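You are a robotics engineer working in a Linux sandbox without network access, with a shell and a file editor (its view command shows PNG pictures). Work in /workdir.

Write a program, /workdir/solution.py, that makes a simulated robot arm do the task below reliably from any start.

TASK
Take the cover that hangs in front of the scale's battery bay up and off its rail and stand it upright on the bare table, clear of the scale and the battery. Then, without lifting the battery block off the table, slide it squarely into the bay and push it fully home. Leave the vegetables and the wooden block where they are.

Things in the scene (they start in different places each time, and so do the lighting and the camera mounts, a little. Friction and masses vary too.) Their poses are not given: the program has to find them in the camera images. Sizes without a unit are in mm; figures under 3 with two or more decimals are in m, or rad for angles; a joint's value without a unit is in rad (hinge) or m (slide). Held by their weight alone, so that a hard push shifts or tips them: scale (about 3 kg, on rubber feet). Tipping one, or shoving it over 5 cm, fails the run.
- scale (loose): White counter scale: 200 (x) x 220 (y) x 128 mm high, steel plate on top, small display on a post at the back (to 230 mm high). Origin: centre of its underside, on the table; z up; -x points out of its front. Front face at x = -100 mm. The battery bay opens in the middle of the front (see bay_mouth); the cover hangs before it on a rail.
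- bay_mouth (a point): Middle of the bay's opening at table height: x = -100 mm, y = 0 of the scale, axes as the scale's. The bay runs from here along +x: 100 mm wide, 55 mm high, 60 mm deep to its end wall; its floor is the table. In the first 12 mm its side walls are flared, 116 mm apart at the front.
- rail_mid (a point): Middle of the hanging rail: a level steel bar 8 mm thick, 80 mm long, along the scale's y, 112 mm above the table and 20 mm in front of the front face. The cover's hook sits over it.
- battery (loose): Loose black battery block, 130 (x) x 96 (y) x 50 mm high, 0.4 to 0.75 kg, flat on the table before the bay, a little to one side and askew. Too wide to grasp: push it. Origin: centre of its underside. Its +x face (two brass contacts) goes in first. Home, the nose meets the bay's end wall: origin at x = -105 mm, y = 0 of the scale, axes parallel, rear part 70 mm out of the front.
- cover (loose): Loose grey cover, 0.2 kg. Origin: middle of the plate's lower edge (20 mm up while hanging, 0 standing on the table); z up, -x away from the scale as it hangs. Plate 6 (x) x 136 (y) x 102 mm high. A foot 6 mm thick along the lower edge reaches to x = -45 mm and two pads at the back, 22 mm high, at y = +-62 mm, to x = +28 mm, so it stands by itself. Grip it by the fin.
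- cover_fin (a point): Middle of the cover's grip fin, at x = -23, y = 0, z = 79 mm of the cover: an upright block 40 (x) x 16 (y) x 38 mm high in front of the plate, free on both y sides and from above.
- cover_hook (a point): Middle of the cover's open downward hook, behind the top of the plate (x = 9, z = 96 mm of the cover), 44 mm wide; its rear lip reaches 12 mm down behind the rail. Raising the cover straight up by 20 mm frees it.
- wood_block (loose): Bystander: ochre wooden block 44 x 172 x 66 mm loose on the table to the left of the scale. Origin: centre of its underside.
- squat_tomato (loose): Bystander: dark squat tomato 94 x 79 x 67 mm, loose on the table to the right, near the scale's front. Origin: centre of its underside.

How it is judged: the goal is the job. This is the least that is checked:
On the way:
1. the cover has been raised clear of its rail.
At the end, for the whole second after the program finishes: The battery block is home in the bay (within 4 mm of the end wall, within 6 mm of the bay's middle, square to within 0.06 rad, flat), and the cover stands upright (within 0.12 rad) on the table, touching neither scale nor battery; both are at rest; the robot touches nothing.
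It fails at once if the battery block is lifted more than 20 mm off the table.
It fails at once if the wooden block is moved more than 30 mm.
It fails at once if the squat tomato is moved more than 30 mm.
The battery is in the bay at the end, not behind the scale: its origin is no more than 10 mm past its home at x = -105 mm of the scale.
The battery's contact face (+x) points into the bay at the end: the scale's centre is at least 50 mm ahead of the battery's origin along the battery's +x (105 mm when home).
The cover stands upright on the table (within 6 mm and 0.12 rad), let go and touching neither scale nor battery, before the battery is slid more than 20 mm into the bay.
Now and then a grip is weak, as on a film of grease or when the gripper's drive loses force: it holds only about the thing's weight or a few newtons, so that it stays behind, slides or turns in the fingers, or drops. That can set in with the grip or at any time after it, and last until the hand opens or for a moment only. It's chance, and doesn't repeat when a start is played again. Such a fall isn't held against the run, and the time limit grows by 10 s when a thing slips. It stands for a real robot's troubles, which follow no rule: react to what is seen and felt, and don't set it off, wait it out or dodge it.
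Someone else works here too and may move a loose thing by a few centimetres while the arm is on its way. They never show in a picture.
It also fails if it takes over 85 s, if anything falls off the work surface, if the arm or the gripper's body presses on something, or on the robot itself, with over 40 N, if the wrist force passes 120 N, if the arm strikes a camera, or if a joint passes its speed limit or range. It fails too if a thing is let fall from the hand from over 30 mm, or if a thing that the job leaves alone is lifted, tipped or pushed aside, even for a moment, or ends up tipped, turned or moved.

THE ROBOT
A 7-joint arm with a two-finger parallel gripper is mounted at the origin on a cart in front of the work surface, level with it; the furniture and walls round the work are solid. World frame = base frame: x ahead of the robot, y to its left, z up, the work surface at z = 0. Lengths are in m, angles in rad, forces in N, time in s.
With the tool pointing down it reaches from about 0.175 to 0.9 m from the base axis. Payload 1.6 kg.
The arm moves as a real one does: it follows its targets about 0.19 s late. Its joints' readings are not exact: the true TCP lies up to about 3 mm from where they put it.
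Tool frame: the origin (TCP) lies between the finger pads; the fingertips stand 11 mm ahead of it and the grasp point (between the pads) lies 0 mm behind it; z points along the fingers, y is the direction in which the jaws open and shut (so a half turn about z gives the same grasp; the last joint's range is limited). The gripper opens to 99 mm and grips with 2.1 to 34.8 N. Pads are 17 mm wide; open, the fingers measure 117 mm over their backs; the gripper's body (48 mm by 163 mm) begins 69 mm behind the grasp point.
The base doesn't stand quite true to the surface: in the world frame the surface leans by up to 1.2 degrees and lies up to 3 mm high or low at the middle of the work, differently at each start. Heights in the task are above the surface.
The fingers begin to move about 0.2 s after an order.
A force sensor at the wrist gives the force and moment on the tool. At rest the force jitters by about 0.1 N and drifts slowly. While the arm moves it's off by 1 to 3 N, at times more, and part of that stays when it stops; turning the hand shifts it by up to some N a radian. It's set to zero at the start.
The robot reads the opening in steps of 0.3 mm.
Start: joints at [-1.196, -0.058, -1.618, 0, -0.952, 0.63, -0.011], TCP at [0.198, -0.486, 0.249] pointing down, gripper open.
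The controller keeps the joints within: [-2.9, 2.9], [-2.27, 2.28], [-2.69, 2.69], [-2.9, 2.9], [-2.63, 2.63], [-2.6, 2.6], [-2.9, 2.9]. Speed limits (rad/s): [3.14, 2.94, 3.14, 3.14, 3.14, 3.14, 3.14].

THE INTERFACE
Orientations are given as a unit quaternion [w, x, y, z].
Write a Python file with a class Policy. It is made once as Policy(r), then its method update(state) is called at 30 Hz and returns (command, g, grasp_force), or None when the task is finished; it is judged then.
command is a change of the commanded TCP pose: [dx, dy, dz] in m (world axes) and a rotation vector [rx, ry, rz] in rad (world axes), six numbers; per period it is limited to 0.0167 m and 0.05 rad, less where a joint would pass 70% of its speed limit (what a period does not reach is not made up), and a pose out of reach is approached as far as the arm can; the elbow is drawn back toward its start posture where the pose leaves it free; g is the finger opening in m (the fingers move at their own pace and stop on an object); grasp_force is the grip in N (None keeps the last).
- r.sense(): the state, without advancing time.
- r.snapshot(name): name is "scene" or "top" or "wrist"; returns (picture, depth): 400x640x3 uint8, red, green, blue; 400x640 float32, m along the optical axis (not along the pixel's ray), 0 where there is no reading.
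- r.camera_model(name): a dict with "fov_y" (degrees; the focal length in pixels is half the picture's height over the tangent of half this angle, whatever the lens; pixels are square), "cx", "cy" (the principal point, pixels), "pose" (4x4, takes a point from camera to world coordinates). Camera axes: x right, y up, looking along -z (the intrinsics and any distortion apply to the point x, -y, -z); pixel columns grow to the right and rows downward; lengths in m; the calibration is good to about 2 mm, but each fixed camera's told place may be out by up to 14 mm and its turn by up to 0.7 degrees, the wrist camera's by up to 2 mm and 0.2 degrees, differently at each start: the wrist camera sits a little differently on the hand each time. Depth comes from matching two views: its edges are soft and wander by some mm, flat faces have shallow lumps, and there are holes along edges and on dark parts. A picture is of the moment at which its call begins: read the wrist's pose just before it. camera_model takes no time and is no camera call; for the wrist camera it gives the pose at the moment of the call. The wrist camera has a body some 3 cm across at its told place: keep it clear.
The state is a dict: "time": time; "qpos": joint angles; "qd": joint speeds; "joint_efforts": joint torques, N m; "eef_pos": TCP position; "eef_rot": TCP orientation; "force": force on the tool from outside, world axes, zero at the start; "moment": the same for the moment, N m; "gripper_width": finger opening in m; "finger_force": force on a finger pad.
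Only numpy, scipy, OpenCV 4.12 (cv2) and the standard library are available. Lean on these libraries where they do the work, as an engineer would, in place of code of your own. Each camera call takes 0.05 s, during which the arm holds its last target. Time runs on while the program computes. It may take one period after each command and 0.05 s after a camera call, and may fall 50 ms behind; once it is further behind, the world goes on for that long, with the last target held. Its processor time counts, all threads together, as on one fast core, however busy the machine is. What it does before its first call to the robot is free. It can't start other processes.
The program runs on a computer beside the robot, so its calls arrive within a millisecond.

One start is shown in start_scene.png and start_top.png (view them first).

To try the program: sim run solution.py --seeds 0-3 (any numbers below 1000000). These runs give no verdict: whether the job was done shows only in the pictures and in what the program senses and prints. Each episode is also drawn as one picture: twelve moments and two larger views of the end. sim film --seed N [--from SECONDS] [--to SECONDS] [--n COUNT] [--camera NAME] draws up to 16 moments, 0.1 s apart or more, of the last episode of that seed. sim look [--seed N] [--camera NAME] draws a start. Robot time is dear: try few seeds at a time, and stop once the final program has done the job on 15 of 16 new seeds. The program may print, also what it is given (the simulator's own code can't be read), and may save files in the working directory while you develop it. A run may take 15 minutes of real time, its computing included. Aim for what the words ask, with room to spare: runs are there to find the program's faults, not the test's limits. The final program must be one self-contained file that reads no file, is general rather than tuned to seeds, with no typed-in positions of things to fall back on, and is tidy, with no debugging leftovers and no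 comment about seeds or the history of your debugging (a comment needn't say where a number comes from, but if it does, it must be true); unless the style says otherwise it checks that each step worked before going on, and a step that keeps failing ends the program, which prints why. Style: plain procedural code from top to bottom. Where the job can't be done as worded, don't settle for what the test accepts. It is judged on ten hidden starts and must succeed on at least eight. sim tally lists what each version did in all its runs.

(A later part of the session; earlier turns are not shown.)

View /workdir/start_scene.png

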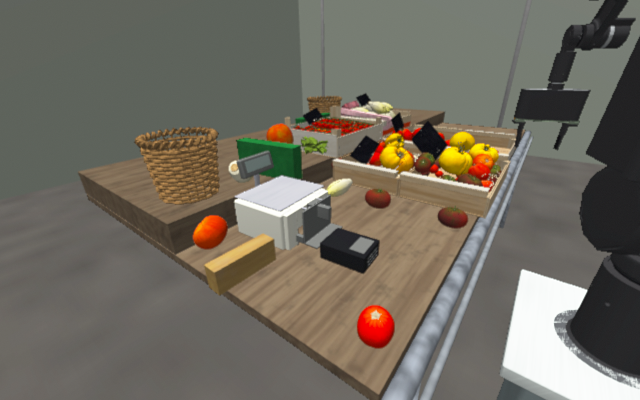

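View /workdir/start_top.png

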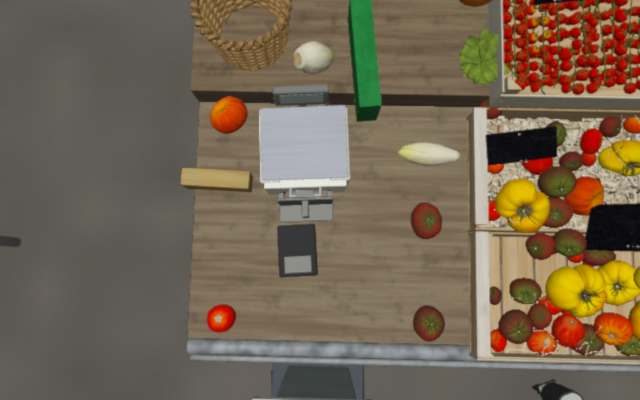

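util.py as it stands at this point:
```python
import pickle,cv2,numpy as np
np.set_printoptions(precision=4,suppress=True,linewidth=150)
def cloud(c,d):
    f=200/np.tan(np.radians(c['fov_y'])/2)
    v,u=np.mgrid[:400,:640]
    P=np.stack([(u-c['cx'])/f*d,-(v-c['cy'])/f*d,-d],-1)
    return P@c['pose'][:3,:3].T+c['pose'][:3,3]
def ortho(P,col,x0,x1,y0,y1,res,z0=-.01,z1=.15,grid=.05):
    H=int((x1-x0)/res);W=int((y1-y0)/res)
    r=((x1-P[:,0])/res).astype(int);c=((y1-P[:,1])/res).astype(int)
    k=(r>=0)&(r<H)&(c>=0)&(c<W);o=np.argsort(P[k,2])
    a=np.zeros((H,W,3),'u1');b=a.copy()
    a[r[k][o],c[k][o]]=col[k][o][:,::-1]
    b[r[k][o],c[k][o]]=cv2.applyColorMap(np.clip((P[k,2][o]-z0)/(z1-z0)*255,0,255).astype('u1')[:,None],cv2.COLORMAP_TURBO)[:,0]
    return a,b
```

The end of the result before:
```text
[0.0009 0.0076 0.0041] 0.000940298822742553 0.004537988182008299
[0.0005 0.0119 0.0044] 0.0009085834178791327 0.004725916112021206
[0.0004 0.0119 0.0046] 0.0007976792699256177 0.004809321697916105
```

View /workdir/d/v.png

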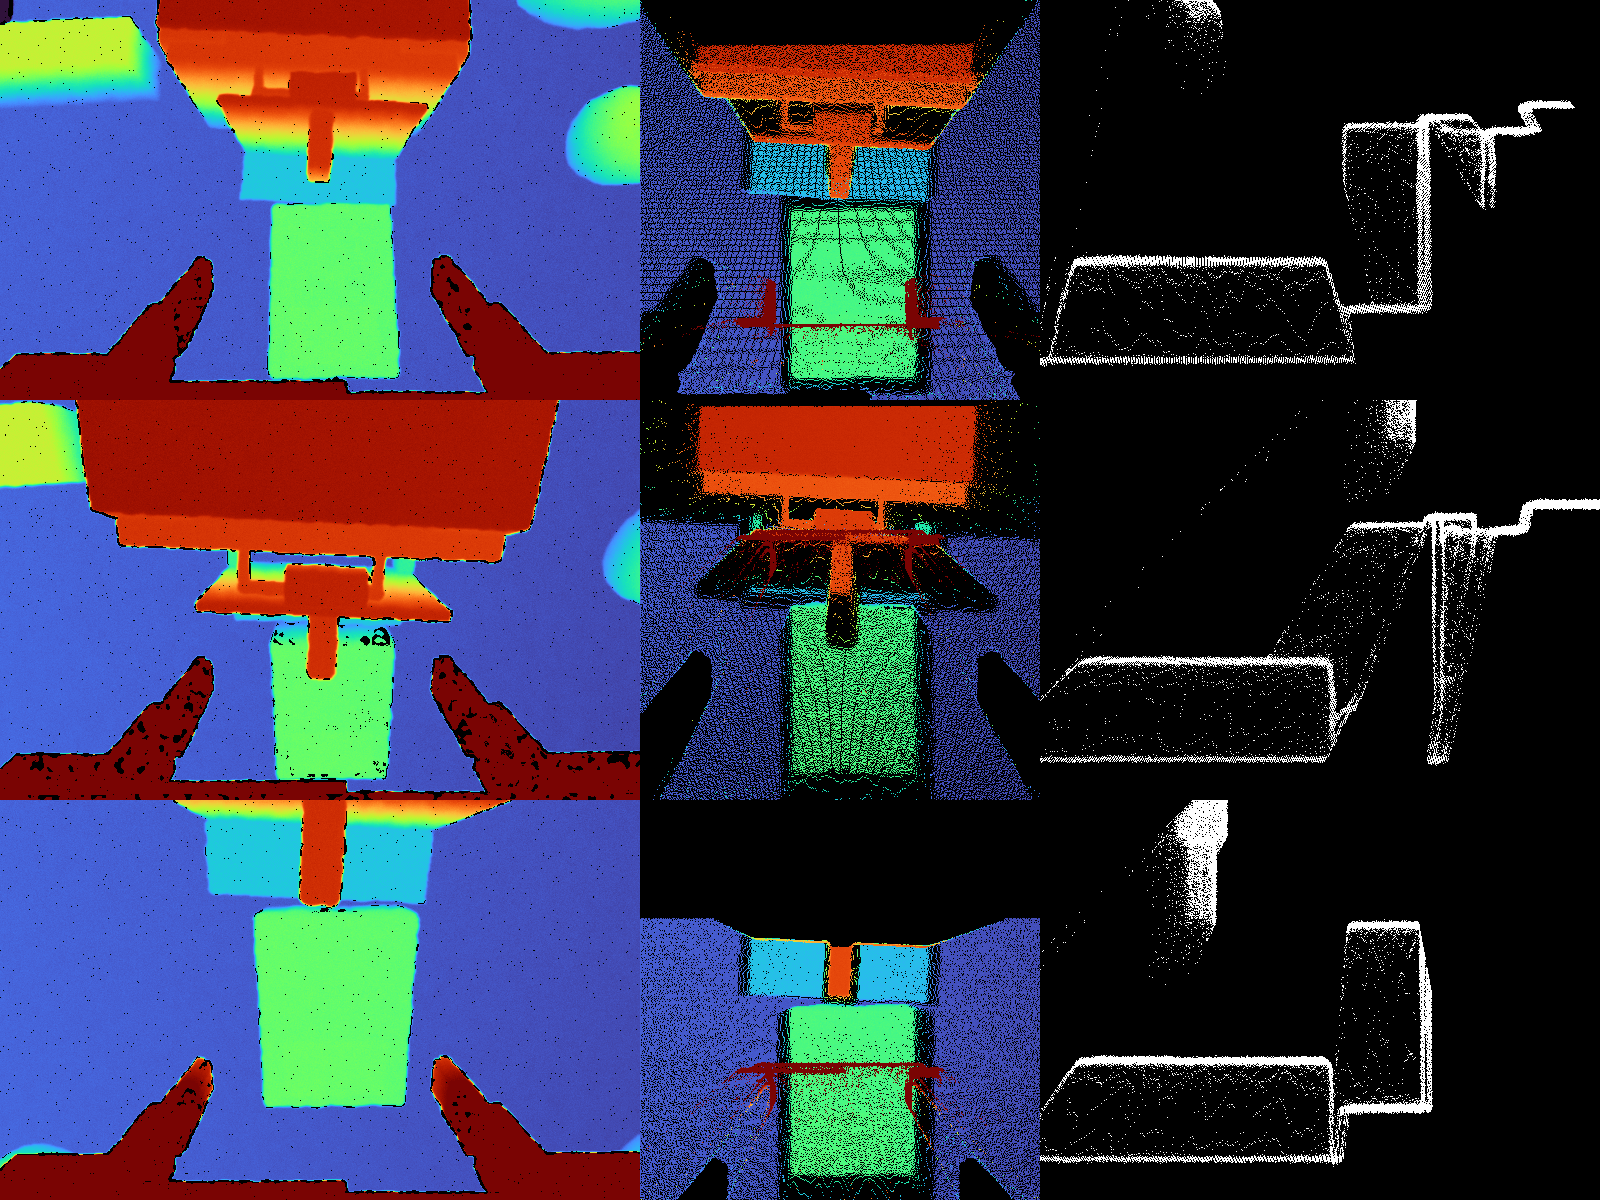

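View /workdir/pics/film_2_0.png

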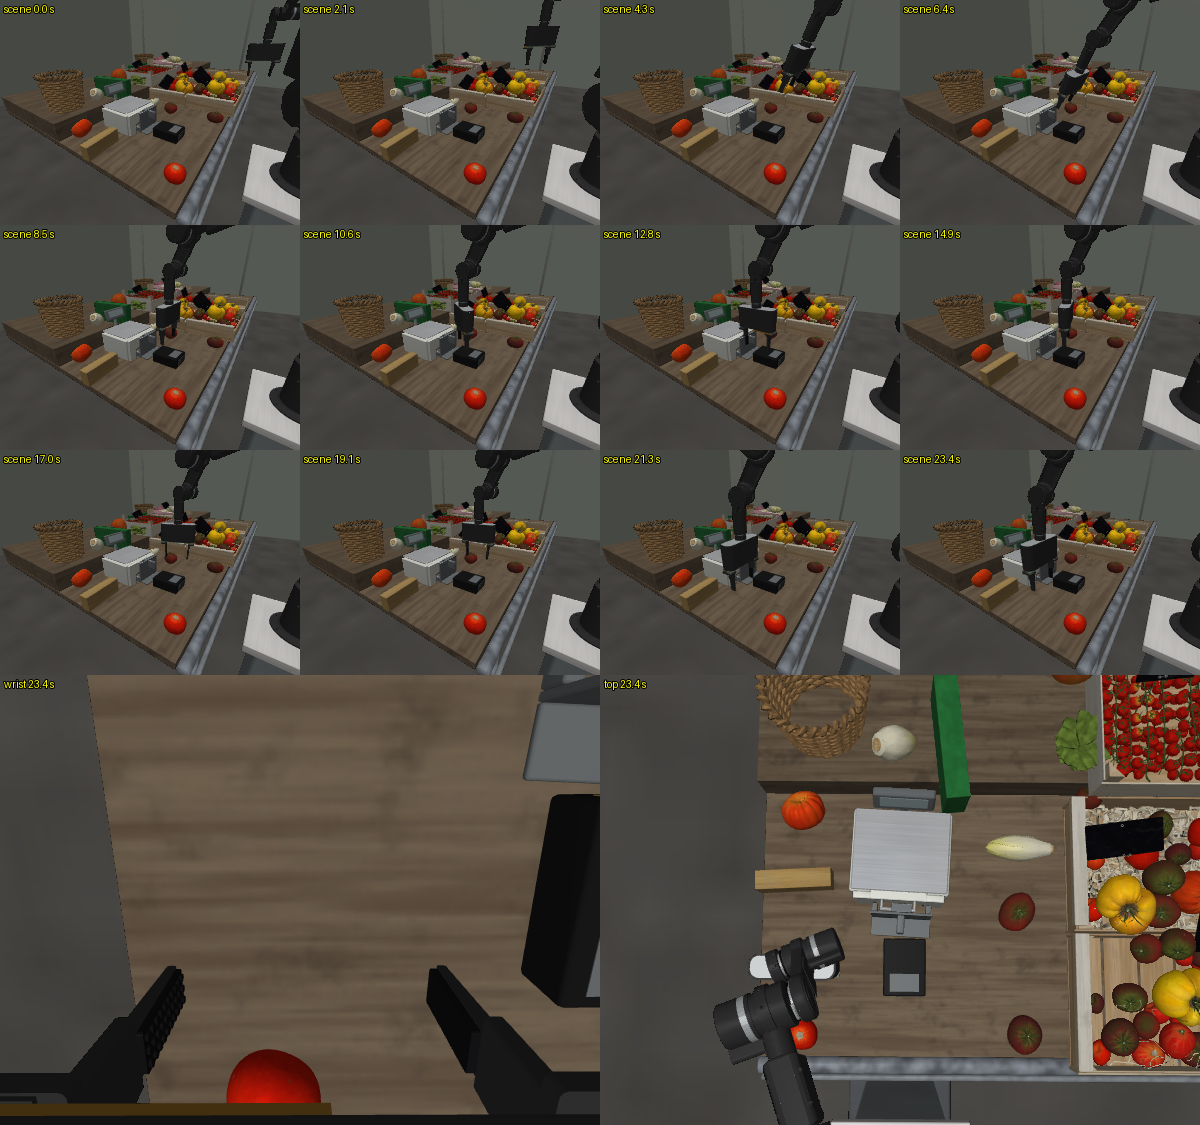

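```bash
cd /workdir; python3 -c "
from util import *
from scipy.spatial.transform import Rotation as R
o=pickle.load(open('d/ex1.pkl','rb'))
st,c,i,d=o[1];P=cloud(c,d)
g=np.hypot(cv2.Sobel(d,5,1,0),cv2.Sobel(d,5,0,1))/8
ok=(cv2.erode((d>0).astype('u1'),np.ones((3,3)))>0)&(g<d*.012)
Q=(P[ok]-st['eef_pos'])@R.from_quat(st['eef_rot'],scalar_first=True).as_matrix()
Q=Q[Q[:,2]<.04]
for z in np.arange(.015,-.09,-.005):
    q=Q[(Q[:,2]<z)&(Q[:,2]>z-.005)]
    for s in (1,-1):
        w=q[q[:,1]*s>0]
        if len(w)>5: print('%.3f'%z,len(w),np.percentile(w[:,0],[1,10,99]),np.percentile(w[:,1],[1,99]),end='   ')
    print()
st,c,i,d=o[2];P=cloud(c,d)
g=np.hypot(cv2.Sobel(d,5,1,0),cv2.Sobel(d,5,0,1))/8
ok=(cv2.erode((d>0).astype('u1'),np.ones((3,3)))>0)&(g<d*.012)
Q=P[ok];Q[:,2]-=.0045+.009*Q[:,1];Q=Q[(Q[:,0]>.56)&(abs(Q[:,1])<.14)]
a=.052;Q[:,:2]=(Q[:,:2]-[.65,0])@np.array([[np.cos(a),np.sin(a)],[-np.sin(a),np.cos(a)]])
im=np.zeros((1100,1500,3),'u1');S=3500
col=cv2.applyColorMap(np.clip(Q[:,2]/.135*255,0,255).astype('u1')[:,None],cv2.COLORMAP_TURBO)[:,0]
im[(220-Q[:,0]*S).astype(int).clip(0,1099),(500-Q[:,1]*S).astype(int).clip(0,1499)]=col
im[(1080-Q[:,2]*S).astype(int).clip(0,1099),(500-Q[:,1]*S).astype(int).clip(0,1499)]=col
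im[(1080-Q[:,2]*S).astype(int).clip(0,1099),(1320+Q[:,0]*S).astype(int).clip(0,1499)]=col
cv2.imwrite('d/v.png',im)
hsv=cv2.cvtColor(i,cv2.COLOR_RGB2HSV)
for n,(r,cc) in dict(plate=(130,270),fin=(140,320),foot=(180,270),table=(250,100),bat=(250,320),scale=(100,215),wood=(80,60),end=(10,600)).items(): print(n,hsv[r,cc])
"
```

View /workdir/d/v.png

```text

0.010 11 [-0.0075 -0.0074 -0.0068] [-0.0549 -0.052 ]   
0.005 109 [-0.0078 -0.0075  0.0047] [0.0484 0.0539]   0.005 117 [-0.0076 -0.0073  0.005 ] [-0.0548 -0.0492]   
-0.000 119 [-0.0077 -0.0075  0.0053] [0.0485 0.0542]   -0.000 175 [-0.0074 -0.0072  0.0051] [-0.0551 -0.049 ]   
-0.005 116 [-0.0077 -0.0075  0.005 ] [0.0484 0.0545]   -0.005 159 [-0.0078 -0.0074  0.0046] [-0.0559 -0.0494]   
-0.010 179 [-0.008  -0.0076  0.0049] [0.0484 0.0549]   -0.010 180 [-0.0077 -0.0074  0.0063] [-0.0564 -0.0494]   
-0.015 205 [-0.008  -0.0075  0.0053] [0.0484 0.0553]   -0.015 231 [-0.0078 -0.0074  0.0057] [-0.0561 -0.0492]   
-0.020 225 [-0.0081 -0.0077  0.005 ] [0.0485 0.0556]   -0.020 251 [-0.0079 -0.0076  0.005 ] [-0.0565 -0.0492]   
-0.025 158 [-0.0082 -0.0076  0.0035] [0.0482 0.0553]   -0.025 230 [-0.008  -0.0076  0.0054] [-0.0564 -0.0491]   
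-0.030 441 [-0.0082 -0.0066  0.0069] [0.0483 0.0524]   -0.030 527 [-0.009  -0.0071  0.0058] [-0.0537 -0.0491]   
-0.035 378 [-0.0132 -0.0126  0.0102] [0.0496 0.0554]   -0.035 547 [-0.0133 -0.0124  0.0106] [-0.0566 -0.0507]   
-0.040 454 [-0.0132 -0.0128  0.01  ] [0.0511 0.056 ]   -0.040 672 [-0.0132 -0.0126  0.0111] [-0.0568 -0.0521]   
-0.045 493 [-0.0134 -0.0129  0.0057] [0.0511 0.0565]   -0.045 757 [-0.0132 -0.0125  0.0101] [-0.0576 -0.0521]   
-0.050 502 [-0.0133 -0.0127  0.0016] [0.0509 0.0566]   -0.050 693 [-0.013  -0.0125  0.0045] [-0.0579 -0.0521]   
-0.055 368 [-0.0135 -0.0129 -0.0042] [0.051  0.0565]   -0.055 634 [-0.0132 -0.0126  0.0009] [-0.0579 -0.052 ]   
-0.060 212 [-0.0175 -0.0172 -0.0067] [0.0509 0.0706]   -0.060 474 [-0.0179 -0.0173 -0.0037] [-0.0753 -0.052 ]   
-0.065 1664 [-0.019  -0.0185 -0.013 ] [0.0511 0.0756]   -0.065 2586 [-0.0189 -0.0184 -0.0098] [-0.0747 -0.0523]   
-0.070 3196 [-0.0186 -0.0176 -0.0154] [0.0015 0.0746]   -0.070 773 [-0.0187 -0.0178 -0.0127] [-0.0732 -0.0005]   
-0.075 300 [-0.0216 -0.0213 -0.0162] [0.0015 0.0715]   -0.075 175 [-0.0216 -0.0213 -0.0201] [-0.062  -0.0008]   
-0.080 1203 [-0.0228 -0.0223 -0.0207] [0.0006 0.0627]   -0.080 1230 [-0.0228 -0.0223 -0.0206] [-0.0622 -0.0004]   

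plate [100  10  80]
fin [108   8 165]
foot [102   8 170]
table [ 17  61 162]
bat [150   8  65]
scale [ 24   9 139]
wood [ 19 118 102]
end [ 26  43 184]
```

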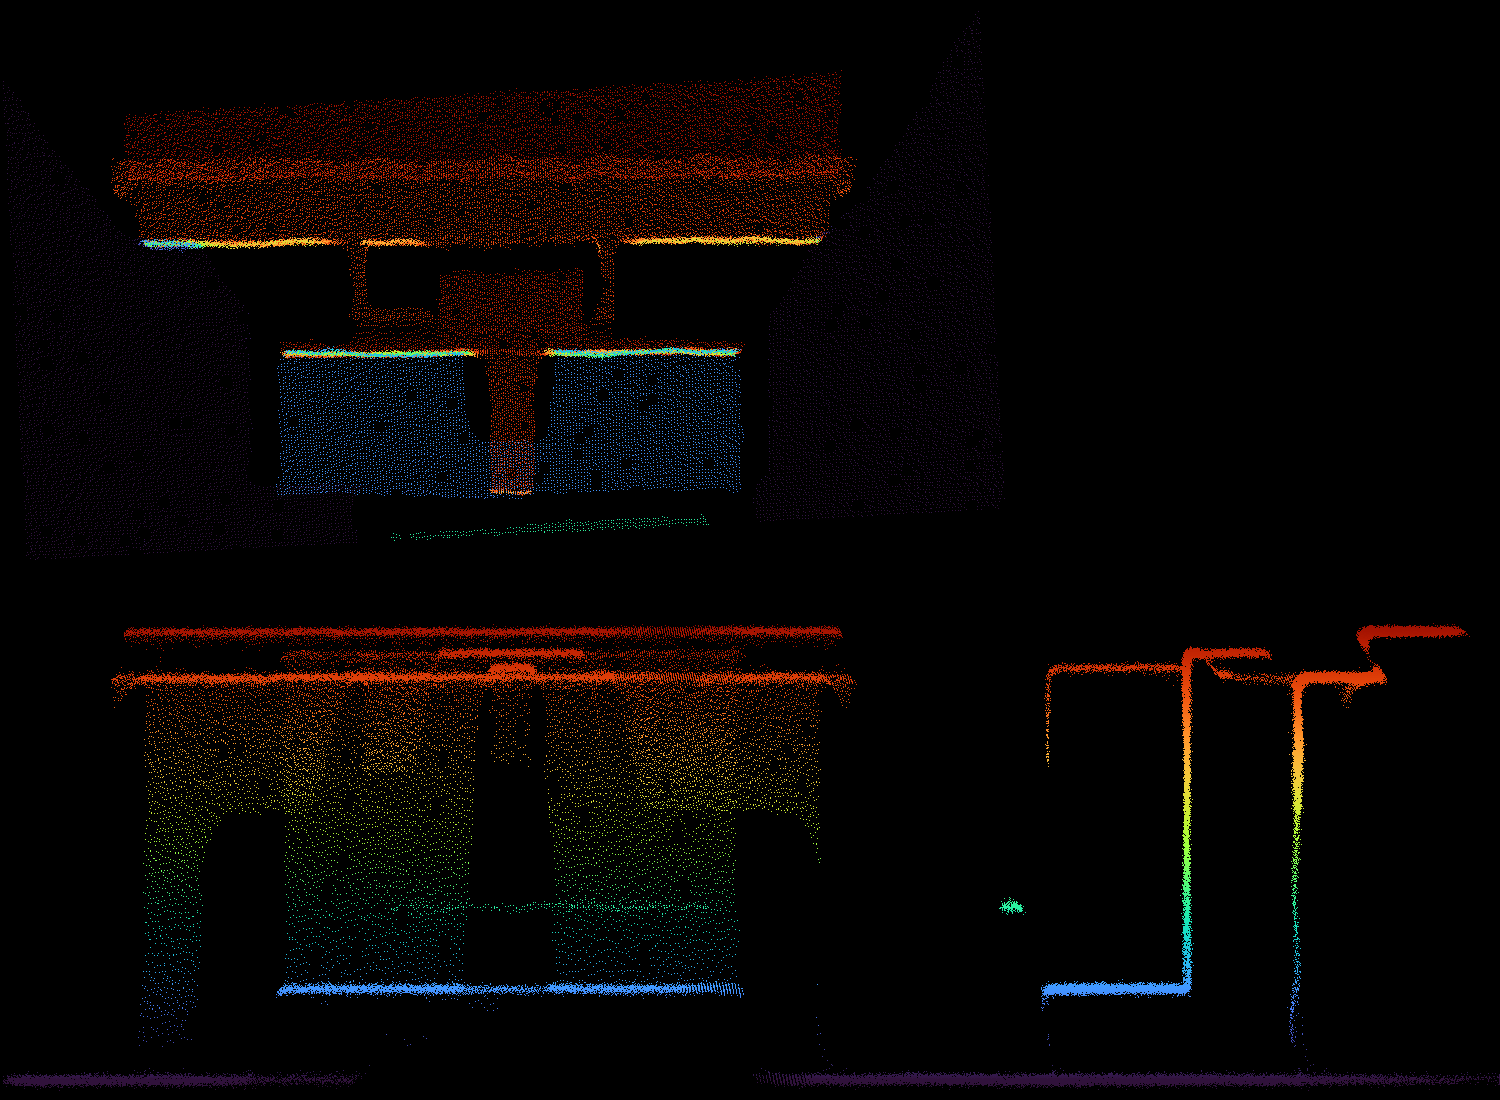

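```bash
cd /workdir; cat > solution.py <<'E'
"""Take the cover off the scale, stand it on the table and push the battery home.

The job is written as generators that yield one robot command per period; do_job() at
the bottom is the place to start reading. Poses are 4x4 matrices in the table frame (the
world frame, levelled to the measured work surface) unless said otherwise. Units: m, rad, N, s.
"""
from itertools import product
from types import SimpleNamespace

import cv2
import numpy as np
from numpy.linalg import inv, norm
from scipy import ndimage
from scipy.optimize import least_squares
from scipy.spatial.transform import Rotation

RATE = 30

# Boxes are (lowest corner, highest corner) in the frame of the thing they belong to.
FRONT_X = -0.100
SCALE_BOX = ((FRONT_X, -0.110, 0.0), (0.130, 0.110, 0.230))
RAIL_BOX = ((-0.124, -0.042, 0.108), (FRONT_X, 0.042, 0.116))
STEEL_PLATE_SIZE = (0.164, 0.208, 0.128)
BATTERY_SIZE = (0.130, 0.096, 0.050)
BATTERY_BOX = ((-0.065, -0.048, 0.0), (0.065, 0.048, 0.050))
BATTERY_HOME_X = -0.105
COVER_BOXES = np.array([
    ((-0.003, -0.068, 0.000), (0.003, 0.068, 0.102)),    # plate
    ((-0.045, -0.068, 0.000), (-0.003, 0.068, 0.006)),   # foot
    ((-0.043, -0.008, 0.060), (-0.003, 0.008, 0.098)),   # fin
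    ((0.003, -0.022, 0.096), (0.022, 0.022, 0.102)),     # hook
    ((0.017, -0.022, 0.084), (0.022, 0.022, 0.096)),     # lip of the hook
    ((0.003, 0.056, 0.000), (0.028, 0.068, 0.022)),      # pads
    ((0.003, -0.068, 0.000), (0.028, -0.056, 0.022))])
COVER_CORNERS = np.array([corner for box in COVER_BOXES for corner in product(*box.T)])
COVER_FOOTPRINT = np.array(list(product(np.linspace(-0.045, 0.028, 6), np.linspace(-0.068, 0.068, 10), [0.0])))
COVER_MIDDLE = np.array([-0.008, 0.0, 0.045])
COVER_HOOK = np.array([0.009, 0.0, 0.096])
COVER_HANGING = (-0.129, 0.0, 0.020)     # in the scale's frame
FIN_GRIP = (-0.019, 0.0, 0.076)
FIN_WIDTH = 0.016

OPEN = 0.099
FIN_OPENING = 0.060
GRIP_FORCE = 34.0
CARRY_HEIGHT = 0.060      # of the cover's underside: hook off the rail, foot above the battery
PUSH_HEIGHT = 0.028       # of the TCP: only the slim ends of the fingers meet the battery
HOVER_HEIGHT = 0.085      # of the TCP: fingertips clear the battery
STAND_OFF = 0.012         # between fingers and battery when the hand comes down
GATE = 0.012              # between the battery's nose and the mouth when lining up ends
MAX_DRIFT = 0.30          # sideways per forward travel that a two-finger push can give
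MAX_TURN = 8.0            # rad per m of travel, likewise
BATTERY_ROOM = 0.035      # extra room round the battery's lane, for the hand
MAP_CELL, MAP_CORNER, MAP_SHAPE = 0.005, np.array([0.0, -0.8]), (240, 320)
MAX_COVER_TRIES, MAX_PUSH_TRIES = 5, 7


class JobFailed(Exception):
    """The job cannot go on; the message says why."""


# ---------------------------------------------------------------- geometry

def pose(xyz=(0, 0, 0), yaw=0.0, pitch=0.0, roll=0.0):
    T = np.eye(4)
    T[:3, :3] = Rotation.from_euler("ZYX", [yaw, pitch, roll]).as_matrix()
    T[:3, 3] = xyz
    return T


def hand_pose(xyz, yaw=0.0, tilt=0.0):
    """Fingers down and the camera toward `yaw`; `tilt` swings the fingertips that way too."""
    return pose(xyz, yaw, np.pi - tilt)


def raised(T, dz):
    return pose((0, 0, dz)) @ T


def transform(T, points):
    return points @ T[:3, :3].T + T[:3, 3]


def yaw_of(T):
    return np.arctan2(-T[0, 1], T[1, 1])


def lean_of(T):
    return np.arccos(np.clip(T[2, 2], -1, 1))


def difference(A, B):
    """Shift and rotation vector that take pose A to pose B."""
    return B[:3, 3] - A[:3, 3], Rotation.from_matrix(B[:3, :3] @ A[:3, :3].T).as_rotvec()


def displaced(T, shift, turn):
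    out = T.copy()
    out[:3, :3] = Rotation.from_rotvec(turn).as_matrix() @ T[:3, :3]
    out[:3, 3] += shift
    return out


def close_to(A, B, distance, angle):
    shift, turn = difference(A, B)
    return norm(shift) < distance and norm(turn) < angle


def box_distance(T, box, points):
    local = transform(inv(T), points)
    return norm(local - np.clip(local, *box), axis=-1)


def lowest_point(cover):
    return transform(cover, COVER_CORNERS)[:, 2].min()


# ---------------------------------------------------------------- arm

def tcp_in_world(state):
    T = pose(state["eef_pos"])
    T[:3, :3] = Rotation.from_quat(state["eef_rot"], scalar_first=True).as_matrix()
    return T


def tcp(arm):
    return inv(arm.table) @ tcp_in_world(arm.state)


def send(arm, goal):
    """One period: command the world pose `goal`."""
    step = np.concatenate(difference(arm.goal, goal))
    arm.goal = goal
    yield step, arm.opening, GRIP_FORCE


def wait(arm, seconds):
    for _ in range(round(seconds * RATE)):
        yield from send(arm, arm.goal)


def halt(arm):
    """Take the commanded pose, which runs ahead of the arm, back to where the arm is."""
    start = arm.goal
    shift, turn = difference(start, tcp_in_world(arm.state))
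    periods = 1 + int(max(norm(shift) / 0.010, norm(turn) / 0.035))
    for share in np.linspace(0, 1, periods + 1)[1:]:
        yield from send(arm, displaced(start, share * shift, share * turn))
    yield from wait(arm, 0.3)


def move(arm, target, speed=0.35, max_force=15.0, settle=0.3, holding=False):
    """Move the TCP straight to `target`. Stop and return False if the wrist force changes
    by more than `max_force` or, when `holding`, if the fingers come up empty."""
    start, force_before = arm.goal, arm.state["force"].copy()
    shift, turn = difference(start, arm.table @ target)
    seconds = max(1.5 * norm(shift) / speed, 1.5 * norm(turn) / 1.3, 2.2 * np.sqrt(norm(shift)), 0.2)
    t = np.linspace(0, 1, int(seconds * RATE) + 1)[1:]
    for share in np.r_[3 * t**2 - 2 * t**3, np.ones(round(settle * RATE))]:
        yield from send(arm, displaced(start, share * shift, share * turn))
        sensor_shift = 8.0 * share * norm(turn)
        blocked = norm(arm.state["force"] - force_before) > max_force + sensor_shift
        if blocked or (holding and not holds_fin(arm)):
            yield from halt(arm)
            return False
    return True


def creep(arm, direction, distance, speed, force):
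    """Advance until the force against `direction` has grown by `force`; False if it never does."""
    direction = arm.table[:3, :3] @ direction
    force_before = arm.state["force"].copy()
    for _ in range(int((distance / speed + 0.2) * RATE)):
        yield from send(arm, pose(direction * speed / RATE) @ arm.goal)
        if (force_before - arm.state["force"]) @ direction > force:
            yield from halt(arm)
            return True
    return False


def set_fingers(arm, opening):
    """Order an opening and wait until the fingers have stopped."""
    arm.opening = opening
    yield from wait(arm, 0.3)
    for _ in range(20):
        before = arm.state["gripper_width"]
        yield from wait(arm, 0.1)
        if abs(arm.state["gripper_width"] - before) < 0.0005:
            return


def holds_fin(arm):
    return abs(arm.state["gripper_width"] - FIN_WIDTH) < 0.006


# ---------------------------------------------------------------- seeing

def take_view(arm, camera):
    """A picture as an image of world points, with masks of what its pixels are good for."""
    state, model = arm.robot.sense(), arm.robot.camera_model(camera)
    picture, depth = arm.robot.snapshot(camera)
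    focal = depth.shape[0] / 2 / np.tan(np.radians(model["fov_y"]) / 2)
    row, column = np.indices(depth.shape)
    rays = np.dstack([(column - model["cx"]) / focal, (model["cy"] - row) / focal, -np.ones(depth.shape)])
    points = transform(model["pose"], rays * depth[..., None])

    x, y, z = np.moveaxis(transform(inv(tcp_in_world(state)), points), -1, 0)
    beside_jaw = np.abs(y) - state["gripper_width"] / 2
    fingers = (np.abs(x) < 0.016) & (beside_jaw > -0.002) & (beside_jaw < 0.013) & (z < 0.015)
    body = (np.abs(x) < 0.032) & (np.abs(y) < 0.090) & (z < -0.050)
    hand = cv2.dilate(((fingers | body) & (depth > 0)).astype(np.uint8), np.ones((7, 7))) > 0

    depth_step = cv2.morphologyEx(depth, cv2.MORPH_GRADIENT, np.ones((3, 3)))
    red, green, blue = cv2.split(picture)
    brightest, darkest = cv2.max(cv2.max(red, green), blue), cv2.min(cv2.min(red, green), blue)
    return SimpleNamespace(points=points, eye=model["pose"][:3, 3], hand=hand,
                           valid=(depth > 0) & ~hand,
                           smooth=(depth > 0) & ~hand & (depth_step < 0.03 * depth),
                           grey=brightest - darkest < 0.13 * brightest + 4)


def find_table(view):
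    """The table frame in the world, from the points of the work surface."""
    points = view.points[view.smooth][::20]
    points = points[np.abs(points[:, 2]) < 0.035]
    if len(points) < 200:
        raise JobFailed("the work surface is not in view")
    design = np.c_[points[:, :2], np.ones(len(points))]
    slope_x, slope_y, height = least_squares(lambda plane: design @ plane - points[:, 2],
                                             [0, 0, np.median(points[:, 2])], loss="cauchy", f_scale=0.002).x
    return pose((0, 0, height), pitch=-slope_x, roll=slope_y)


def levelled(view, table):
    view.points, view.eye = transform(inv(table), view.points), transform(inv(table), view.eye)
    return view


def flat_patches(view, height, tolerance):
    """Masks of the grey level patches at `height`, largest first."""
    mask = (view.valid & view.grey & (np.abs(view.points[..., 2] - height) < tolerance)).astype(np.uint8)
    mask = cv2.morphologyEx(mask, cv2.MORPH_CLOSE, np.ones((5, 5)))
    mask = cv2.morphologyEx(mask, cv2.MORPH_OPEN, cv2.getStructuringElement(cv2.MORPH_ELLIPSE, (11, 11)))
    _, labels, stats, _ = cv2.connectedComponentsWithStats(mask)
    areas = stats[1:, cv2.CC_STAT_AREA]
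    return [labels == 1 + i for i in np.argsort(-areas)[:4] if areas[i] > 1500]


def scale_from_above(arm):
    """Rough pose of the scale, front toward the robot, from its steel plate in the top camera."""
    view = take_view(arm, "top")
    view = levelled(view, find_table(view))
    for patch in flat_patches(view, STEEL_PLATE_SIZE[2], 0.008):
        centre, sides, angle = cv2.minAreaRect(view.points[patch & view.smooth][:, :2].astype(np.float32))
        if np.allclose(sorted(sides), STEEL_PLATE_SIZE[:2], atol=0.03):
            yaw = np.radians(angle) + (np.pi / 2 if sides[0] > sides[1] else 0)
            if np.dot(centre, (np.cos(yaw), np.sin(yaw))) < 0:
                yaw += np.pi
            return pose((*centre, 0), yaw)
    return None


def fit_top_face(view, size, yaw):
    """Pose of a box of `size`, heading roughly along `yaw`, from the outline of its top face.
    None unless its near (-x) edge and a side edge are in plain view."""
    half, height = np.array(size[:2]) / 2, size[2]
    hidden = view.hand | (view.valid & (view.points[..., 2] > height + 0.006))
    hidden[[0, -1]] = hidden[:, [0, -1]] = True
    hidden = cv2.dilate(hidden.astype(np.uint8), np.ones((13, 13))) > 0
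    for patch in flat_patches(view, height, 0.004):
        contours, _ = cv2.findContours(patch.astype(np.uint8), cv2.RETR_EXTERNAL, cv2.CHAIN_APPROX_NONE)
        column, row = max(contours, key=len)[:, 0].T
        keep = view.valid[row, column] & ~hidden[row, column]
        if keep.sum() < 80:
            continue
        rays = view.points[row[keep], column[keep]] - view.eye
        outline = view.eye + rays * (height - view.eye[2]) / rays[:, 2:]

        def beyond_edges(p):
            return np.abs(transform(inv(pose((p[0], p[1], 0), p[2])), outline)[:, :2]) - half

        low, high = np.percentile(transform(pose(yaw=-yaw), outline), [2, 98], axis=0)
        p = [*transform(pose(yaw=yaw), np.array([low[0] + half[0], (low[1] + high[1]) / 2, 0]))[:2], yaw]
        for slack in (0.008, 0.0015):
            p = least_squares(lambda p: beyond_edges(p).max(axis=1), p, loss="cauchy", f_scale=slack,
                              x_scale=[1, 1, 10]).x
        on_edge = np.abs(beyond_edges(p)) < 0.003
        if on_edge.any(axis=1).mean() > 0.7 and on_edge.sum(axis=0).min() > 40:
            return pose((p[0], p[1], 0), p[2])
    return None


def fit_scale(view, yaw):
    """Pose of the scale from its steel plate, squared up on its front face where that shows."""
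    scale = fit_top_face(view, STEEL_PLATE_SIZE, yaw)
    if scale is None:
        return None
    x, y, z = transform(inv(scale), view.points[view.smooth]).T
    face = (np.abs(x - FRONT_X) < 0.005) & (np.abs(np.abs(y) - 0.078) < 0.017) & (z > 0.045) & (z < 0.108)
    if min((y[face] > 0).sum(), (y[face] < 0).sum()) < 50:
        return scale
    slope, offset = np.polyfit(y[face], x[face] - FRONT_X, 1)
    return scale @ pose((FRONT_X + offset, 0, 0), -slope) @ pose((-FRONT_X, 0, 0))


def cover_faces():
    """Lowest corners, highest corners and outward normals of the faces of the cover's boxes."""
    faces = []
    for box, axis, side in product(COVER_BOXES, range(3), range(2)):
        face = box.copy()
        face[:, axis] = box[side, axis]
        faces.append((*face, np.eye(3)[axis] * (2 * side - 1)))
    return np.moveaxis(np.array(faces), 1, 0)


FACE_LOW, FACE_HIGH, FACE_NORMAL = cover_faces()


def distance_to_cover(cover, points, eye):
    """From each point to the nearest face of the cover that is turned toward the eye."""
    to_cover = inv(cover)
    facing = ((transform(to_cover, eye) - FACE_LOW) * FACE_NORMAL).sum(axis=1) > 0
    local = transform(to_cover, points)[:, None]
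    gap = local - np.clip(local, FACE_LOW[facing], FACE_HIGH[facing])
    return np.sqrt(np.einsum("pfi,pfi->pf", gap, gap).min(axis=1))


def fit_cover(points, eye, guess, slacks=(0.008, 0.0015), count=400):
    """The cover's pose near `guess` that best explains the points, and the share it explains."""
    sample = points[::1 + len(points) // count]
    middle = guess @ pose(COVER_MIDDLE)

    def cover_at(p):
        return displaced(middle, p[:3], 10 * p[3:]) @ pose(-COVER_MIDDLE)

    def misfit(p):
        return np.r_[distance_to_cover(cover_at(p), sample, eye), 0.05 * p]

    p = np.zeros(6)
    for slack in slacks:
        p = least_squares(misfit, p, loss="cauchy", f_scale=slack, ftol=1e-3, max_nfev=20).x
    return cover_at(p), (distance_to_cover(cover_at(p), points, eye) < 0.0025).mean()


def cover_points(view, scene):
    """Evenly spread grey points above the table that are neither scale nor battery."""
    points = view.points[view.smooth & view.grey & (view.points[..., 2] > 0.004)]
    cells = np.floor(points / 0.003).astype(np.int64) @ [1, 2**12, 2**24]
    points = points[np.unique(cells, return_index=True)[1]]
    return points[(box_distance(scene.scale, SCALE_BOX, points) > 0.004)
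                  & (box_distance(scene.scale, RAIL_BOX, points) > 0.002)
                  & (box_distance(scene.battery, BATTERY_BOX, points) > 0.005)]


def track_cover(view, scene, guess):
    """The cover's pose if it is near `guess`, else None."""
    points = cover_points(view, scene)
    points = points[norm(points - transform(guess, COVER_MIDDLE), axis=1) < 0.13]
    if len(points) < 150:
        return None
    cover, explained = fit_cover(points, view.eye, guess)
    return cover if explained > 0.85 and lowest_point(cover) > -0.008 else None


def search_cover(view, scene, near):
    """The cover's pose however it stands or lies around the point `near`, or None."""
    points = cover_points(view, scene)
    points = points[norm(points[:, :2] - near[:2], axis=1) < 0.22]
    if len(points) < 150:
        return None
    points = points[norm(points - np.median(points, axis=0), axis=1) < 0.13]
    fits = []
    for pitch, turn in product((0, 0.8, 1.6, -1.6), np.arange(8) * np.pi / 4):
        guess = pose(points.mean(axis=0), yaw_of(scene.scale) + turn, pitch) @ pose(-COVER_MIDDLE)
        fits.append(fit_cover(points, view.eye, guess, slacks=(0.008,), count=100))
    fits = [fit_cover(points, view.eye, cover) for cover, _ in sorted(fits, key=lambda fit: -fit[1])[:4]]
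    fits = [fit for fit in fits if fit[1] > 0.75 and lowest_point(fit[0]) > -0.008]
    return max(fits, key=lambda fit: fit[1])[0] if fits else None


def map_cells(points):
    cells = ((points[..., :2] - MAP_CORNER) / MAP_CELL).astype(int)
    return tuple(np.moveaxis(np.clip(cells, 0, np.array(MAP_SHAPE) - 1), -1, 0))


def look(arm, scene):
    """Take a wrist picture and bring the scale, the battery and the table map up to date."""
    view = levelled(take_view(arm, "wrist"), arm.table)
    scale = fit_scale(view, yaw_of(scene.scale))
    if scale is not None:
        scene.scale = scale
    battery = fit_top_face(view, BATTERY_SIZE, yaw_of(scene.scale))
    if battery is not None:
        scene.battery = battery
    view.shows_scale, view.shows_battery = scale is not None, battery is not None

    height = view.points[..., 2]
    scene.bare[map_cells(view.points[view.smooth & (np.abs(height) < 0.004)])] = True
    coloured = cv2.erode((view.smooth & ~view.grey & (height > 0.015)).astype(np.uint8), np.ones((5, 5))) > 0
    points = view.points[coloured][::3]
    if scene.battery is not None:
        points = points[box_distance(scene.battery, BATTERY_BOX, points) > 0.010]
    scene.clutter[map_cells(points)] = True
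    return view


def go_to_overview(arm, scene, sideways=0.0):
    """Rise and go to where the wrist camera has the scale's front and the table before it in view."""
    target = scene.scale @ hand_pose((-0.265, sideways, 0.270), tilt=0.35)
    here = tcp(arm)
    if here[2, 3] < 0.14:
        yield from move(arm, raised(here, 0.15 - here[2, 3]), settle=0)
    arm.opening = OPEN
    if not (yield from move(arm, target, settle=0.4)):
        raise JobFailed("the arm met something on its way to look at the work")


def survey(arm, scene):
    """Find the scale, the battery and the cover afresh."""
    for sideways in (0.0, 0.07, -0.07):
        yield from go_to_overview(arm, scene, sideways)
        view = look(arm, scene)
        if not view.shows_scale or scene.battery is None:
            continue
        guess = scene.cover if scene.cover is not None else scene.scale @ pose(COVER_HANGING)
        cover = track_cover(view, scene, guess)
        if cover is None:
            cover = search_cover(view, scene, guess[:3, 3])
        if cover is not None:
            scene.cover, scene.scale_from_above = cover, scale_from_above(arm)
            if view.shows_battery or not cover_is_parked(scene):
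                return
    raise JobFailed("cannot make out the scale, the battery and the cover")


def scale_has_moved(arm, scene):
    before, now = scene.scale_from_above, scale_from_above(arm)
    return before is not None and now is not None and not close_to(before, now, 0.007, 0.05)


# ---------------------------------------------------------------- the cover

def distance_from(blocked, points):
    """From the nearest of each set of points to the blocked cells of the table map."""
    return MAP_CELL * ndimage.distance_transform_edt(~blocked)[map_cells(points)].min(axis=-1)


def distance_from_lane(scene, points):
    """From the nearest of each set of points to the strip that the battery and the hand will sweep."""
    corners = transform(inv(scene.scale) @ scene.battery, np.array(list(product(*np.transpose(BATTERY_BOX)))))
    low, high = corners.min(axis=0), corners.max(axis=0)
    lane = ((low[0] - 0.02, min(low[1], -0.048), -1), (0, max(high[1], 0.048), 1))
    return box_distance(scene.scale, lane, points).min(axis=-1) - BATTERY_ROOM


def cover_is_parked(scene):
    """Upright on the table, clear of the scale and out of the battery's way."""
    footprint = transform(scene.cover, COVER_FOOTPRINT)
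    return (lean_of(scene.cover) < 0.08 and abs(scene.cover[2, 3]) < 0.005
            and box_distance(scene.scale, SCALE_BOX, footprint).min() > 0.010
            and distance_from_lane(scene, footprint) > 0.010)


def choose_spot(scene, cover):
    """A roomy place on the bare table for the cover, not far from where it is."""
    spots = np.array(list(product(np.arange(-0.34, -0.15, 0.01), np.arange(-0.32, 0.32, 0.01), [0.0])))
    footprints = transform(scene.scale, spots[:, None] + COVER_FOOTPRINT)
    free = ndimage.binary_closing(scene.bare) & ~scene.clutter
    room = np.minimum(distance_from(~free, footprints), distance_from_lane(scene, footprints))
    way = norm(transform(scene.scale, spots)[:, :2] - cover[:2, 3], axis=1)
    best = np.argmax(np.minimum(room, 0.045) - 0.08 * way)
    if room[best] < 0.015:
        raise JobFailed("no free place on the table for the cover")
    return scene.scale @ pose(spots[best])


def fin_grip(cover):
    """The hand's pose on the fin. A cover that leans back is taken partly from its front."""
    lean_back = np.arctan2(-cover[2, 0], cover[2, 2])
    if not -0.7 < lean_back < 1.9 or abs(cover[2, 1]) > 0.7:
        raise JobFailed("the cover has fallen so that its fin cannot be reached")
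    return cover @ hand_pose(FIN_GRIP, tilt=max(0.0, 0.6 * lean_back))


def grip_cover(arm, scene):
    """Close the fingers on the fin, looking again on the way. True if they hold it."""
    arm.opening = FIN_OPENING
    for _ in range(3):
        grip = fin_grip(scene.cover)
        if not (yield from move(arm, grip @ pose((0, 0, -0.055)))):
            return False
        cover = track_cover(look(arm, scene), scene, scene.cover)
        if cover is None:
            return False
        scene.cover = cover
        if close_to(grip, fin_grip(cover), 0.008, 0.15):
            break
    grip = fin_grip(scene.cover)
    if not (yield from move(arm, grip, speed=0.10, max_force=8.0)):
        return False
    cover = track_cover(look(arm, scene), scene, scene.cover)
    if cover is not None and not close_to(grip, fin_grip(cover), 0.010, 0.25):
        scene.cover = cover
        return False
    yield from set_fingers(arm, 0.0)
    return holds_fin(arm)


def carry_to(arm, scene, target, speed=0.20):
    """Take the held cover to the pose `target`, then see where it really is. False if it is lost."""
    in_hand = inv(tcp(arm)) @ scene.cover
    yield from move(arm, target @ inv(in_hand), speed, max_force=12.0, holding=True)
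    scene.cover = tcp(arm) @ in_hand
    if not holds_fin(arm):
        return False
    view = look(arm, scene)
    cover = track_cover(view, scene, scene.cover)
    if cover is None:
        cover = search_cover(view, scene, scene.cover[:3, 3])
    if cover is not None:
        scene.cover = cover
    return holds_fin(arm)


def lift_cover(arm, scene):
    """Raise the held cover off the rail, or off whatever it rests on. If it stays behind, put it back."""
    hook_x, hook_y, hook_z = transform(inv(scene.scale) @ scene.cover, COVER_HOOK)
    if hook_z < RAIL_BOX[0][2] and hook_x > -0.145 and abs(hook_y) < 0.070:
        out_from_under_rail = scene.scale[:3, :3] @ (-0.148 - hook_x, 0, 0.002)
        if not (yield from carry_to(arm, scene, pose(out_from_under_rail) @ scene.cover, 0.05)):
            return False
    rest = lowest_point(scene.cover)
    rise = max(CARRY_HEIGHT - rest, 0.030)
    if not (yield from carry_to(arm, scene, raised(scene.cover, rise), 0.10)):
        return False
    risen = lowest_point(scene.cover) - rest
    if risen > rise - 0.008:
        return True
    print("the cover stayed behind")
    yield from move(arm, raised(tcp(arm), -max(risen, 0.0)), 0.05, max_force=5.0)
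    return False


def carry_cover(arm, scene):
    """Take the lifted cover out sideways past the battery and down to a free spot."""
    spot = choose_spot(scene, scene.cover)
    x, y, _ = (inv(scene.scale) @ scene.cover)[:3, 3]
    spot_y, battery_y = (inv(scene.scale) @ spot)[1, 3], (inv(scene.scale) @ scene.battery)[1, 3]
    side = np.sign(spot_y - battery_y)
    x = min(x, COVER_HANGING[0] - 0.006)
    past_y = side * max(side * battery_y + 0.135, side * y)
    start, past = scene.scale @ pose((x, y, 0)), scene.scale @ pose((x, past_y, 0))
    route = np.vstack([np.linspace(*(transform(T, COVER_FOOTPRINT) for T in leg), 12).reshape(-1, 3)
                       for leg in ((start, past), (past, spot))])
    route_is_clear = distance_from(scene.clutter, route) > 0.015
    height = CARRY_HEIGHT if route_is_clear else 0.095

    if not route_is_clear or not close_to(scene.cover, raised(start, height), 0.012, 0.10):
        if not (yield from carry_to(arm, scene, raised(start, height + 0.010))):
            return False
    for target in (raised(past, height), raised(spot, 0.012 if route_is_clear else height)):
        if not (yield from carry_to(arm, scene, target)):
            return False
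    return close_to(spot, raised(scene.cover, -scene.cover[2, 3]), 0.04, np.pi)


def set_cover_down(arm, scene):
    """Hold the cover upright just above the table and lower it until it touches."""
    for _ in range(2):
        ready = pose((*scene.cover[:2, 3], 0.010), yaw_of(scene.cover))
        if close_to(scene.cover, ready, 0.006, 0.05):
            break
        if not (yield from carry_to(arm, scene, ready, 0.12)):
            return
    yield from creep(arm, (0, 0, -1), lowest_point(scene.cover) + 0.003, 0.015, 3.5)
    scene.cover = raised(scene.cover, -lowest_point(scene.cover))


def move_cover(arm, scene):
    """One try at taking the cover to a free spot; the next survey tells whether it worked."""
    if not (yield from grip_cover(arm, scene)):
        print("did not get hold of the fin")
    elif not (yield from lift_cover(arm, scene)):
        print("the cover did not come up")
    elif not (yield from carry_cover(arm, scene)) and not holds_fin(arm):
        print("the cover slipped out on the way")
    else:
        yield from set_cover_down(arm, scene)
    yield from set_fingers(arm, FIN_OPENING)
    yield from move(arm, tcp(arm) @ pose((0, 0, -0.055)), 0.2, settle=0)


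# ---------------------------------------------------------------- the battery

def battery_in_scale(scene):
    """x, y and yaw of the battery in the scale's frame, and the gap from its nose to the mouth."""
    T = inv(scene.scale) @ scene.battery
    x, y, yaw = T[0, 3], T[1, 3], yaw_of(T)
    return x, y, yaw, FRONT_X - x - BATTERY_SIZE[0] / 2


def battery_is_home(scene):
    x, y, yaw, _ = battery_in_scale(scene)
    return abs(x - BATTERY_HOME_X) < 0.003 and abs(y) < 0.005 and abs(yaw) < 0.05


def battery_is_lined_up(scene):
    _, y, yaw, _ = battery_in_scale(scene)
    return abs(y + yaw * BATTERY_SIZE[0] / 2) < 0.005 and abs(yaw) < 0.05


def battery_is_too_far_aside(scene):
    """More to one side than steering from behind can make up before the mouth."""
    _, y, yaw, gap = battery_in_scale(scene)
    return gap > -0.005 and abs(y) > 0.004 + 0.8 * MAX_DRIFT * max(gap - GATE - abs(yaw) / MAX_TURN / 2, 0)


def come_down_at_battery(arm, scene, station, heading):
    """Lower the hand to `station(scene)`, looking again above it in case the battery was moved."""
    for _ in range(3):
        target = station(scene)
        if not (yield from move(arm, raised(target, HOVER_HEIGHT - PUSH_HEIGHT))):
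            return False
        look(arm, scene)
        if close_to(target, station(scene), 0.008, 0.10):
            return (yield from move(arm, station(scene), 0.10, max_force=8.0))
    return False


def push_from_side(arm, scene):
    """Push the battery onto the bay's centre line with two fingers on its long side."""
    side, tilt, reach = np.sign(battery_in_scale(scene)[1]), 0.2, 0.010
    arm.opening = 0.070

    def hand_at(scene, y):
        x = min(battery_in_scale(scene)[0], FRONT_X - 0.090)     # the hand's body stays off the scale
        return scene.scale @ hand_pose((x, y + side * (BATTERY_SIZE[1] / 2 + reach), PUSH_HEIGHT),
                                       -side * np.pi / 2, tilt)

    def station(scene):
        _, y, yaw, _ = battery_in_scale(scene)
        return hand_at(scene, y + side * (STAND_OFF + 0.045 * abs(yaw)))

    if (yield from come_down_at_battery(arm, scene, station, 0)):
        yield from move(arm, hand_at(scene, 0.0), 0.05)
        yield from move(arm, hand_at(scene, side * 0.008), settle=0)


def behind(battery, gap=0.0, sideways=0.0):
    """The hand's pose with both fingers `gap` from the battery's rear face."""
    return battery @ hand_pose((-BATTERY_SIZE[0] / 2 - 0.008 - gap, sideways, PUSH_HEIGHT))


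def steer_to_gate(arm, scene):
    """Push the battery toward the mouth in short strokes, each aimed anew. True once it is lined up."""
    for _ in range(8):
        if not look(arm, scene).shows_battery:
            return False
        x, y, yaw, gap = battery_in_scale(scene)
        if gap < GATE + 0.004 and battery_is_lined_up(scene) or gap < 0.002:
            return True
        hand_x, hand_y, _ = (inv(scene.battery) @ tcp(arm))[:3, 3]
        if abs(hand_y) > 0.012 or hand_x < -BATTERY_SIZE[0] / 2 - 0.035:
            return False
        stroke = np.clip(gap - GATE, 0.006, 0.030)
        y -= np.clip(y, -MAX_DRIFT * stroke, MAX_DRIFT * stroke)
        yaw -= np.clip(yaw, -MAX_TURN * stroke, MAX_TURN * stroke)
        if hand_x < -BATTERY_SIZE[0] / 2 - 0.012:
            yield from move(arm, behind(scene.battery), 0.05, settle=0)
            hand_y = 0.0
        if not (yield from move(arm, behind(scene.scale @ pose((x + stroke, y, 0), yaw), sideways=hand_y), 0.06)):
            return False
    return False


def push_from_behind(arm, scene):
    """Line the battery up, slide it into the bay and press until the end wall is felt."""
    arm.opening = 0.066
    if not (yield from come_down_at_battery(arm, scene, lambda scene: behind(scene.battery, STAND_OFF), 0)):
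        return
    if (yield from steer_to_gate(arm, scene)) and not scale_has_moved(arm, scene):
        hand_y = (inv(scene.battery) @ tcp(arm))[1, 3]
        almost_home = behind(scene.scale @ pose((BATTERY_HOME_X - 0.006, 0, 0)), sideways=hand_y)
        if (yield from move(arm, almost_home, 0.05, max_force=14.0)):
            scene.felt_end_wall = yield from creep(arm, scene.scale[:3, 0], 0.014, 0.008, 8.0)
    yield from move(arm, tcp(arm) @ pose((0.012, 0, 0)), settle=0)


# ---------------------------------------------------------------- the job

def do_job(arm):
    scene = SimpleNamespace(scale=scale_from_above(arm), scale_from_above=None, battery=None, cover=None,
                            felt_end_wall=False,
                            bare=np.zeros(MAP_SHAPE, bool), clutter=np.zeros(MAP_SHAPE, bool))
    if scene.scale is None:
        raise JobFailed("the top camera does not show the scale")
    yield from move(arm, raised(tcp(arm), 0.04), settle=0)
    yield from go_to_overview(arm, scene)
    arm.table = find_table(take_view(arm, "wrist"))

    cover_tries = push_tries = 0
    while True:
        yield from survey(arm, scene)
        if not cover_is_parked(scene):
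            cover_tries += 1
            if cover_tries > MAX_COVER_TRIES:
                raise JobFailed("the cover is still not standing clear on the table")
            yield from move_cover(arm, scene)
        elif not (battery_is_home(scene) and scene.felt_end_wall):
            push_tries += 1
            if push_tries > MAX_PUSH_TRIES:
                raise JobFailed("the battery is still not home")
            if battery_is_too_far_aside(scene):
                yield from push_from_side(arm, scene)
            else:
                yield from push_from_behind(arm, scene)
        else:
            print("done: the cover stands on the table and the battery is home")
            return


class Policy:
    def __init__(self, r):
        state = r.sense()
        self.arm = SimpleNamespace(robot=r, state=state, goal=tcp_in_world(state), opening=OPEN, table=np.eye(4))
        self.job = do_job(self.arm)

    def update(self, state):
        self.arm.state = state
        try:
            return next(self.job, None)
        except JobFailed as reason:
            print("stopped:", reason)
            return None
E
cat > off1.py <<'E'
from util import *
import solution as S, time
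from types import SimpleNamespace as N
class Rb:
    def sense(s): return s.o[0]
    def camera_model(s,n): return s.o[1]
    def snapshot(s,n): return s.o[2:4]
rb=Rb();arm=N(robot=rb,table=np.eye(4))
def show(T): return None if T is None else np.r_[T[:3,3],S.Rotation.from_matrix(T[:3,:3]).as_euler('ZYX')]
if __name__=='__main__':
    c=pickle.load(open('d/cap0.pkl','rb'));rb.o=(c['st'],)+c['top']
    t=time.time();sc=S.scale_from_above(arm);print(show(sc),time.time()-t)
    o=pickle.load(open('d/ex1.pkl','rb'))
    rb.o=o[2];arm.table=S.find_table(S.take_view(arm,'wrist'))
    scene=N(scale=sc,battery=None,bare=np.zeros(S.MAP_SHAPE,bool),clutter=np.zeros(S.MAP_SHAPE,bool))
    for k in (2,1,3,4,5,6,7):
        rb.o=o[k];t=time.time();v=S.look(arm,scene);t1=time.time()
        cv=S.track_cover(v,scene,scene.scale@S.pose(S.COVER_HANGING));t2=time.time()
        print(k,v.shows_scale,show(scene.scale),v.shows_battery,show(scene.battery),t1-t,t2-t1)
        print('   ',show(None if cv is None else np.linalg.inv(scene.scale)@cv), show(S.fit_top_face(v,S.STEEL_PLATE_SIZE,0)))
        if k in(2,3): t=time.time();cv=S.search_cover(v,scene,np.array([.6,0,0]));print('   s',show(None if cv is None else np.linalg.inv(scene.scale)@cv),time.time()-t)
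E
OMP_NUM_THREADS=1 python3 off1.py
```

```text
None 0.06321358680725098
Traceback (most recent call last):
  File "/workdir/off1.py", line 17, in <module>
    rb.o=o[k];t=time.time();v=S.look(arm,scene);t1=time.time()
                              ~~~~~~^^^^^^^^^^^
  File "/workdir/solution.py", line 389, in look
    scale = fit_scale(view, yaw_of(scene.scale))
                            ~~~~~~^^^^^^^^^^^^^
  File "/workdir/solution.py", line 85, in yaw_of
    return np.arctan2(-T[0, 1], T[1, 1])
                       ~^^^^^^
TypeError: 'NoneType' object is not subscriptable
```

```bash
cd /workdir; cat > t.py <<'E'
from off1 import *
c=pickle.load(open('d/cap0.pkl','rb'));rb.o=(c['st'],)+c['top']
v=S.take_view(arm,'top');T=S.find_table(v);print(show(T));v=S.levelled(v,T)
for p in S.flat_patches(v,.128,.008): print(p.sum(),cv2.minAreaRect(v.points[p&v.smooth][:,:2].astype('f4')))
print(v.points[130:200:5,318],v.grey[130:200:5,318], v.hand.sum())
E
python3 t.py
```

```text
[0.     0.     0.008  0.     0.0022 0.0093]
6382 ((0.763335108757019, 0.0025700554251670837), (0.21195648610591888, 0.19800743460655212), 85.62600708007812)
[[0.8278 0.0015 0.1284]
 [0.8155 0.0015 0.1284]
 [0.8031 0.0015 0.129 ]
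 [0.7904 0.0016 0.1313]
 [0.778  0.0016 0.1323]
 [0.7658 0.0017 0.1324]
 [0.7545 0.0017 0.128 ]
 [0.7419 0.0017 0.1307]
 [0.7299 0.0018 0.1303]
 [0.7186 0.0018 0.1256]
 [0.7059 0.0019 0.1292]
 [0.6939 0.0019 0.1295]
 [0.6819 0.0019 0.1291]
 [0.6709 0.002  0.1217]] [ True  True  True  True  True  True  True  True  True  True  True  True  True  True] 758
```

```bash
cd /workdir; python3 - <<'E'
s=open('solution.py').read()
s=s.replace("STEEL_PLATE_SIZE = (0.164, 0.208, 0.128)","STEEL_PLATE_SIZE = (0.190, 0.208, 0.128)\nSTEEL_PLATE_X = 0.013")
s=s.replace("return pose((*centre, 0), yaw)","return pose((*centre, 0), yaw) @ pose((-STEEL_PLATE_X, 0, 0))")
s=s.replace("""    scale = fit_top_face(view, STEEL_PLATE_SIZE, yaw)
    if scale is None:
        return None
""","""    plate = fit_top_face(view, STEEL_PLATE_SIZE, yaw)
    if plate is None:
        return None
    scale = plate @ pose((-STEEL_PLATE_X, 0, 0))
""")
s=s.replace("station, heading):","station):").replace("station, 0))","station))").replace("STAND_OFF), 0))","STAND_OFF)))")
open('solution.py','w').write(s)
E
OMP_NUM_THREADS=1 python3 off1.py
```

```text
[ 0.7504  0.0036  0.     -0.0763  0.      0.    ] 0.06367945671081543
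Traceback (most recent call last):
ValueError: not enough values to unpack (expected 2, got 0)

During handling of the above exception, another exception occurred:

Traceback (most recent call last):
  File "/workdir/off1.py", line 18, in <module>
    cv=S.track_cover(v,scene,scene.scale@S.pose(S.COVER_HANGING));t2=time.time()
  File "/workdir/solution.py", line 359, in track_cover
    points = cover_points(view, scene)
  File "/workdir/solution.py", line 354, in cover_points
    & (box_distance(scene.battery, BATTERY_BOX, points) > 0.005)]
       ~~~~~~~~~~~~^^^^^^^^^^^^^^^^^^^^^^^^^^^^^^^^^^^^
  File "/workdir/solution.py", line 111, in box_distance
    local = transform(inv(T), points)
                      ~~~^^^
numpy.linalg.LinAlgError: 0-dimensional array given. Array must be at least two-dimensional
```

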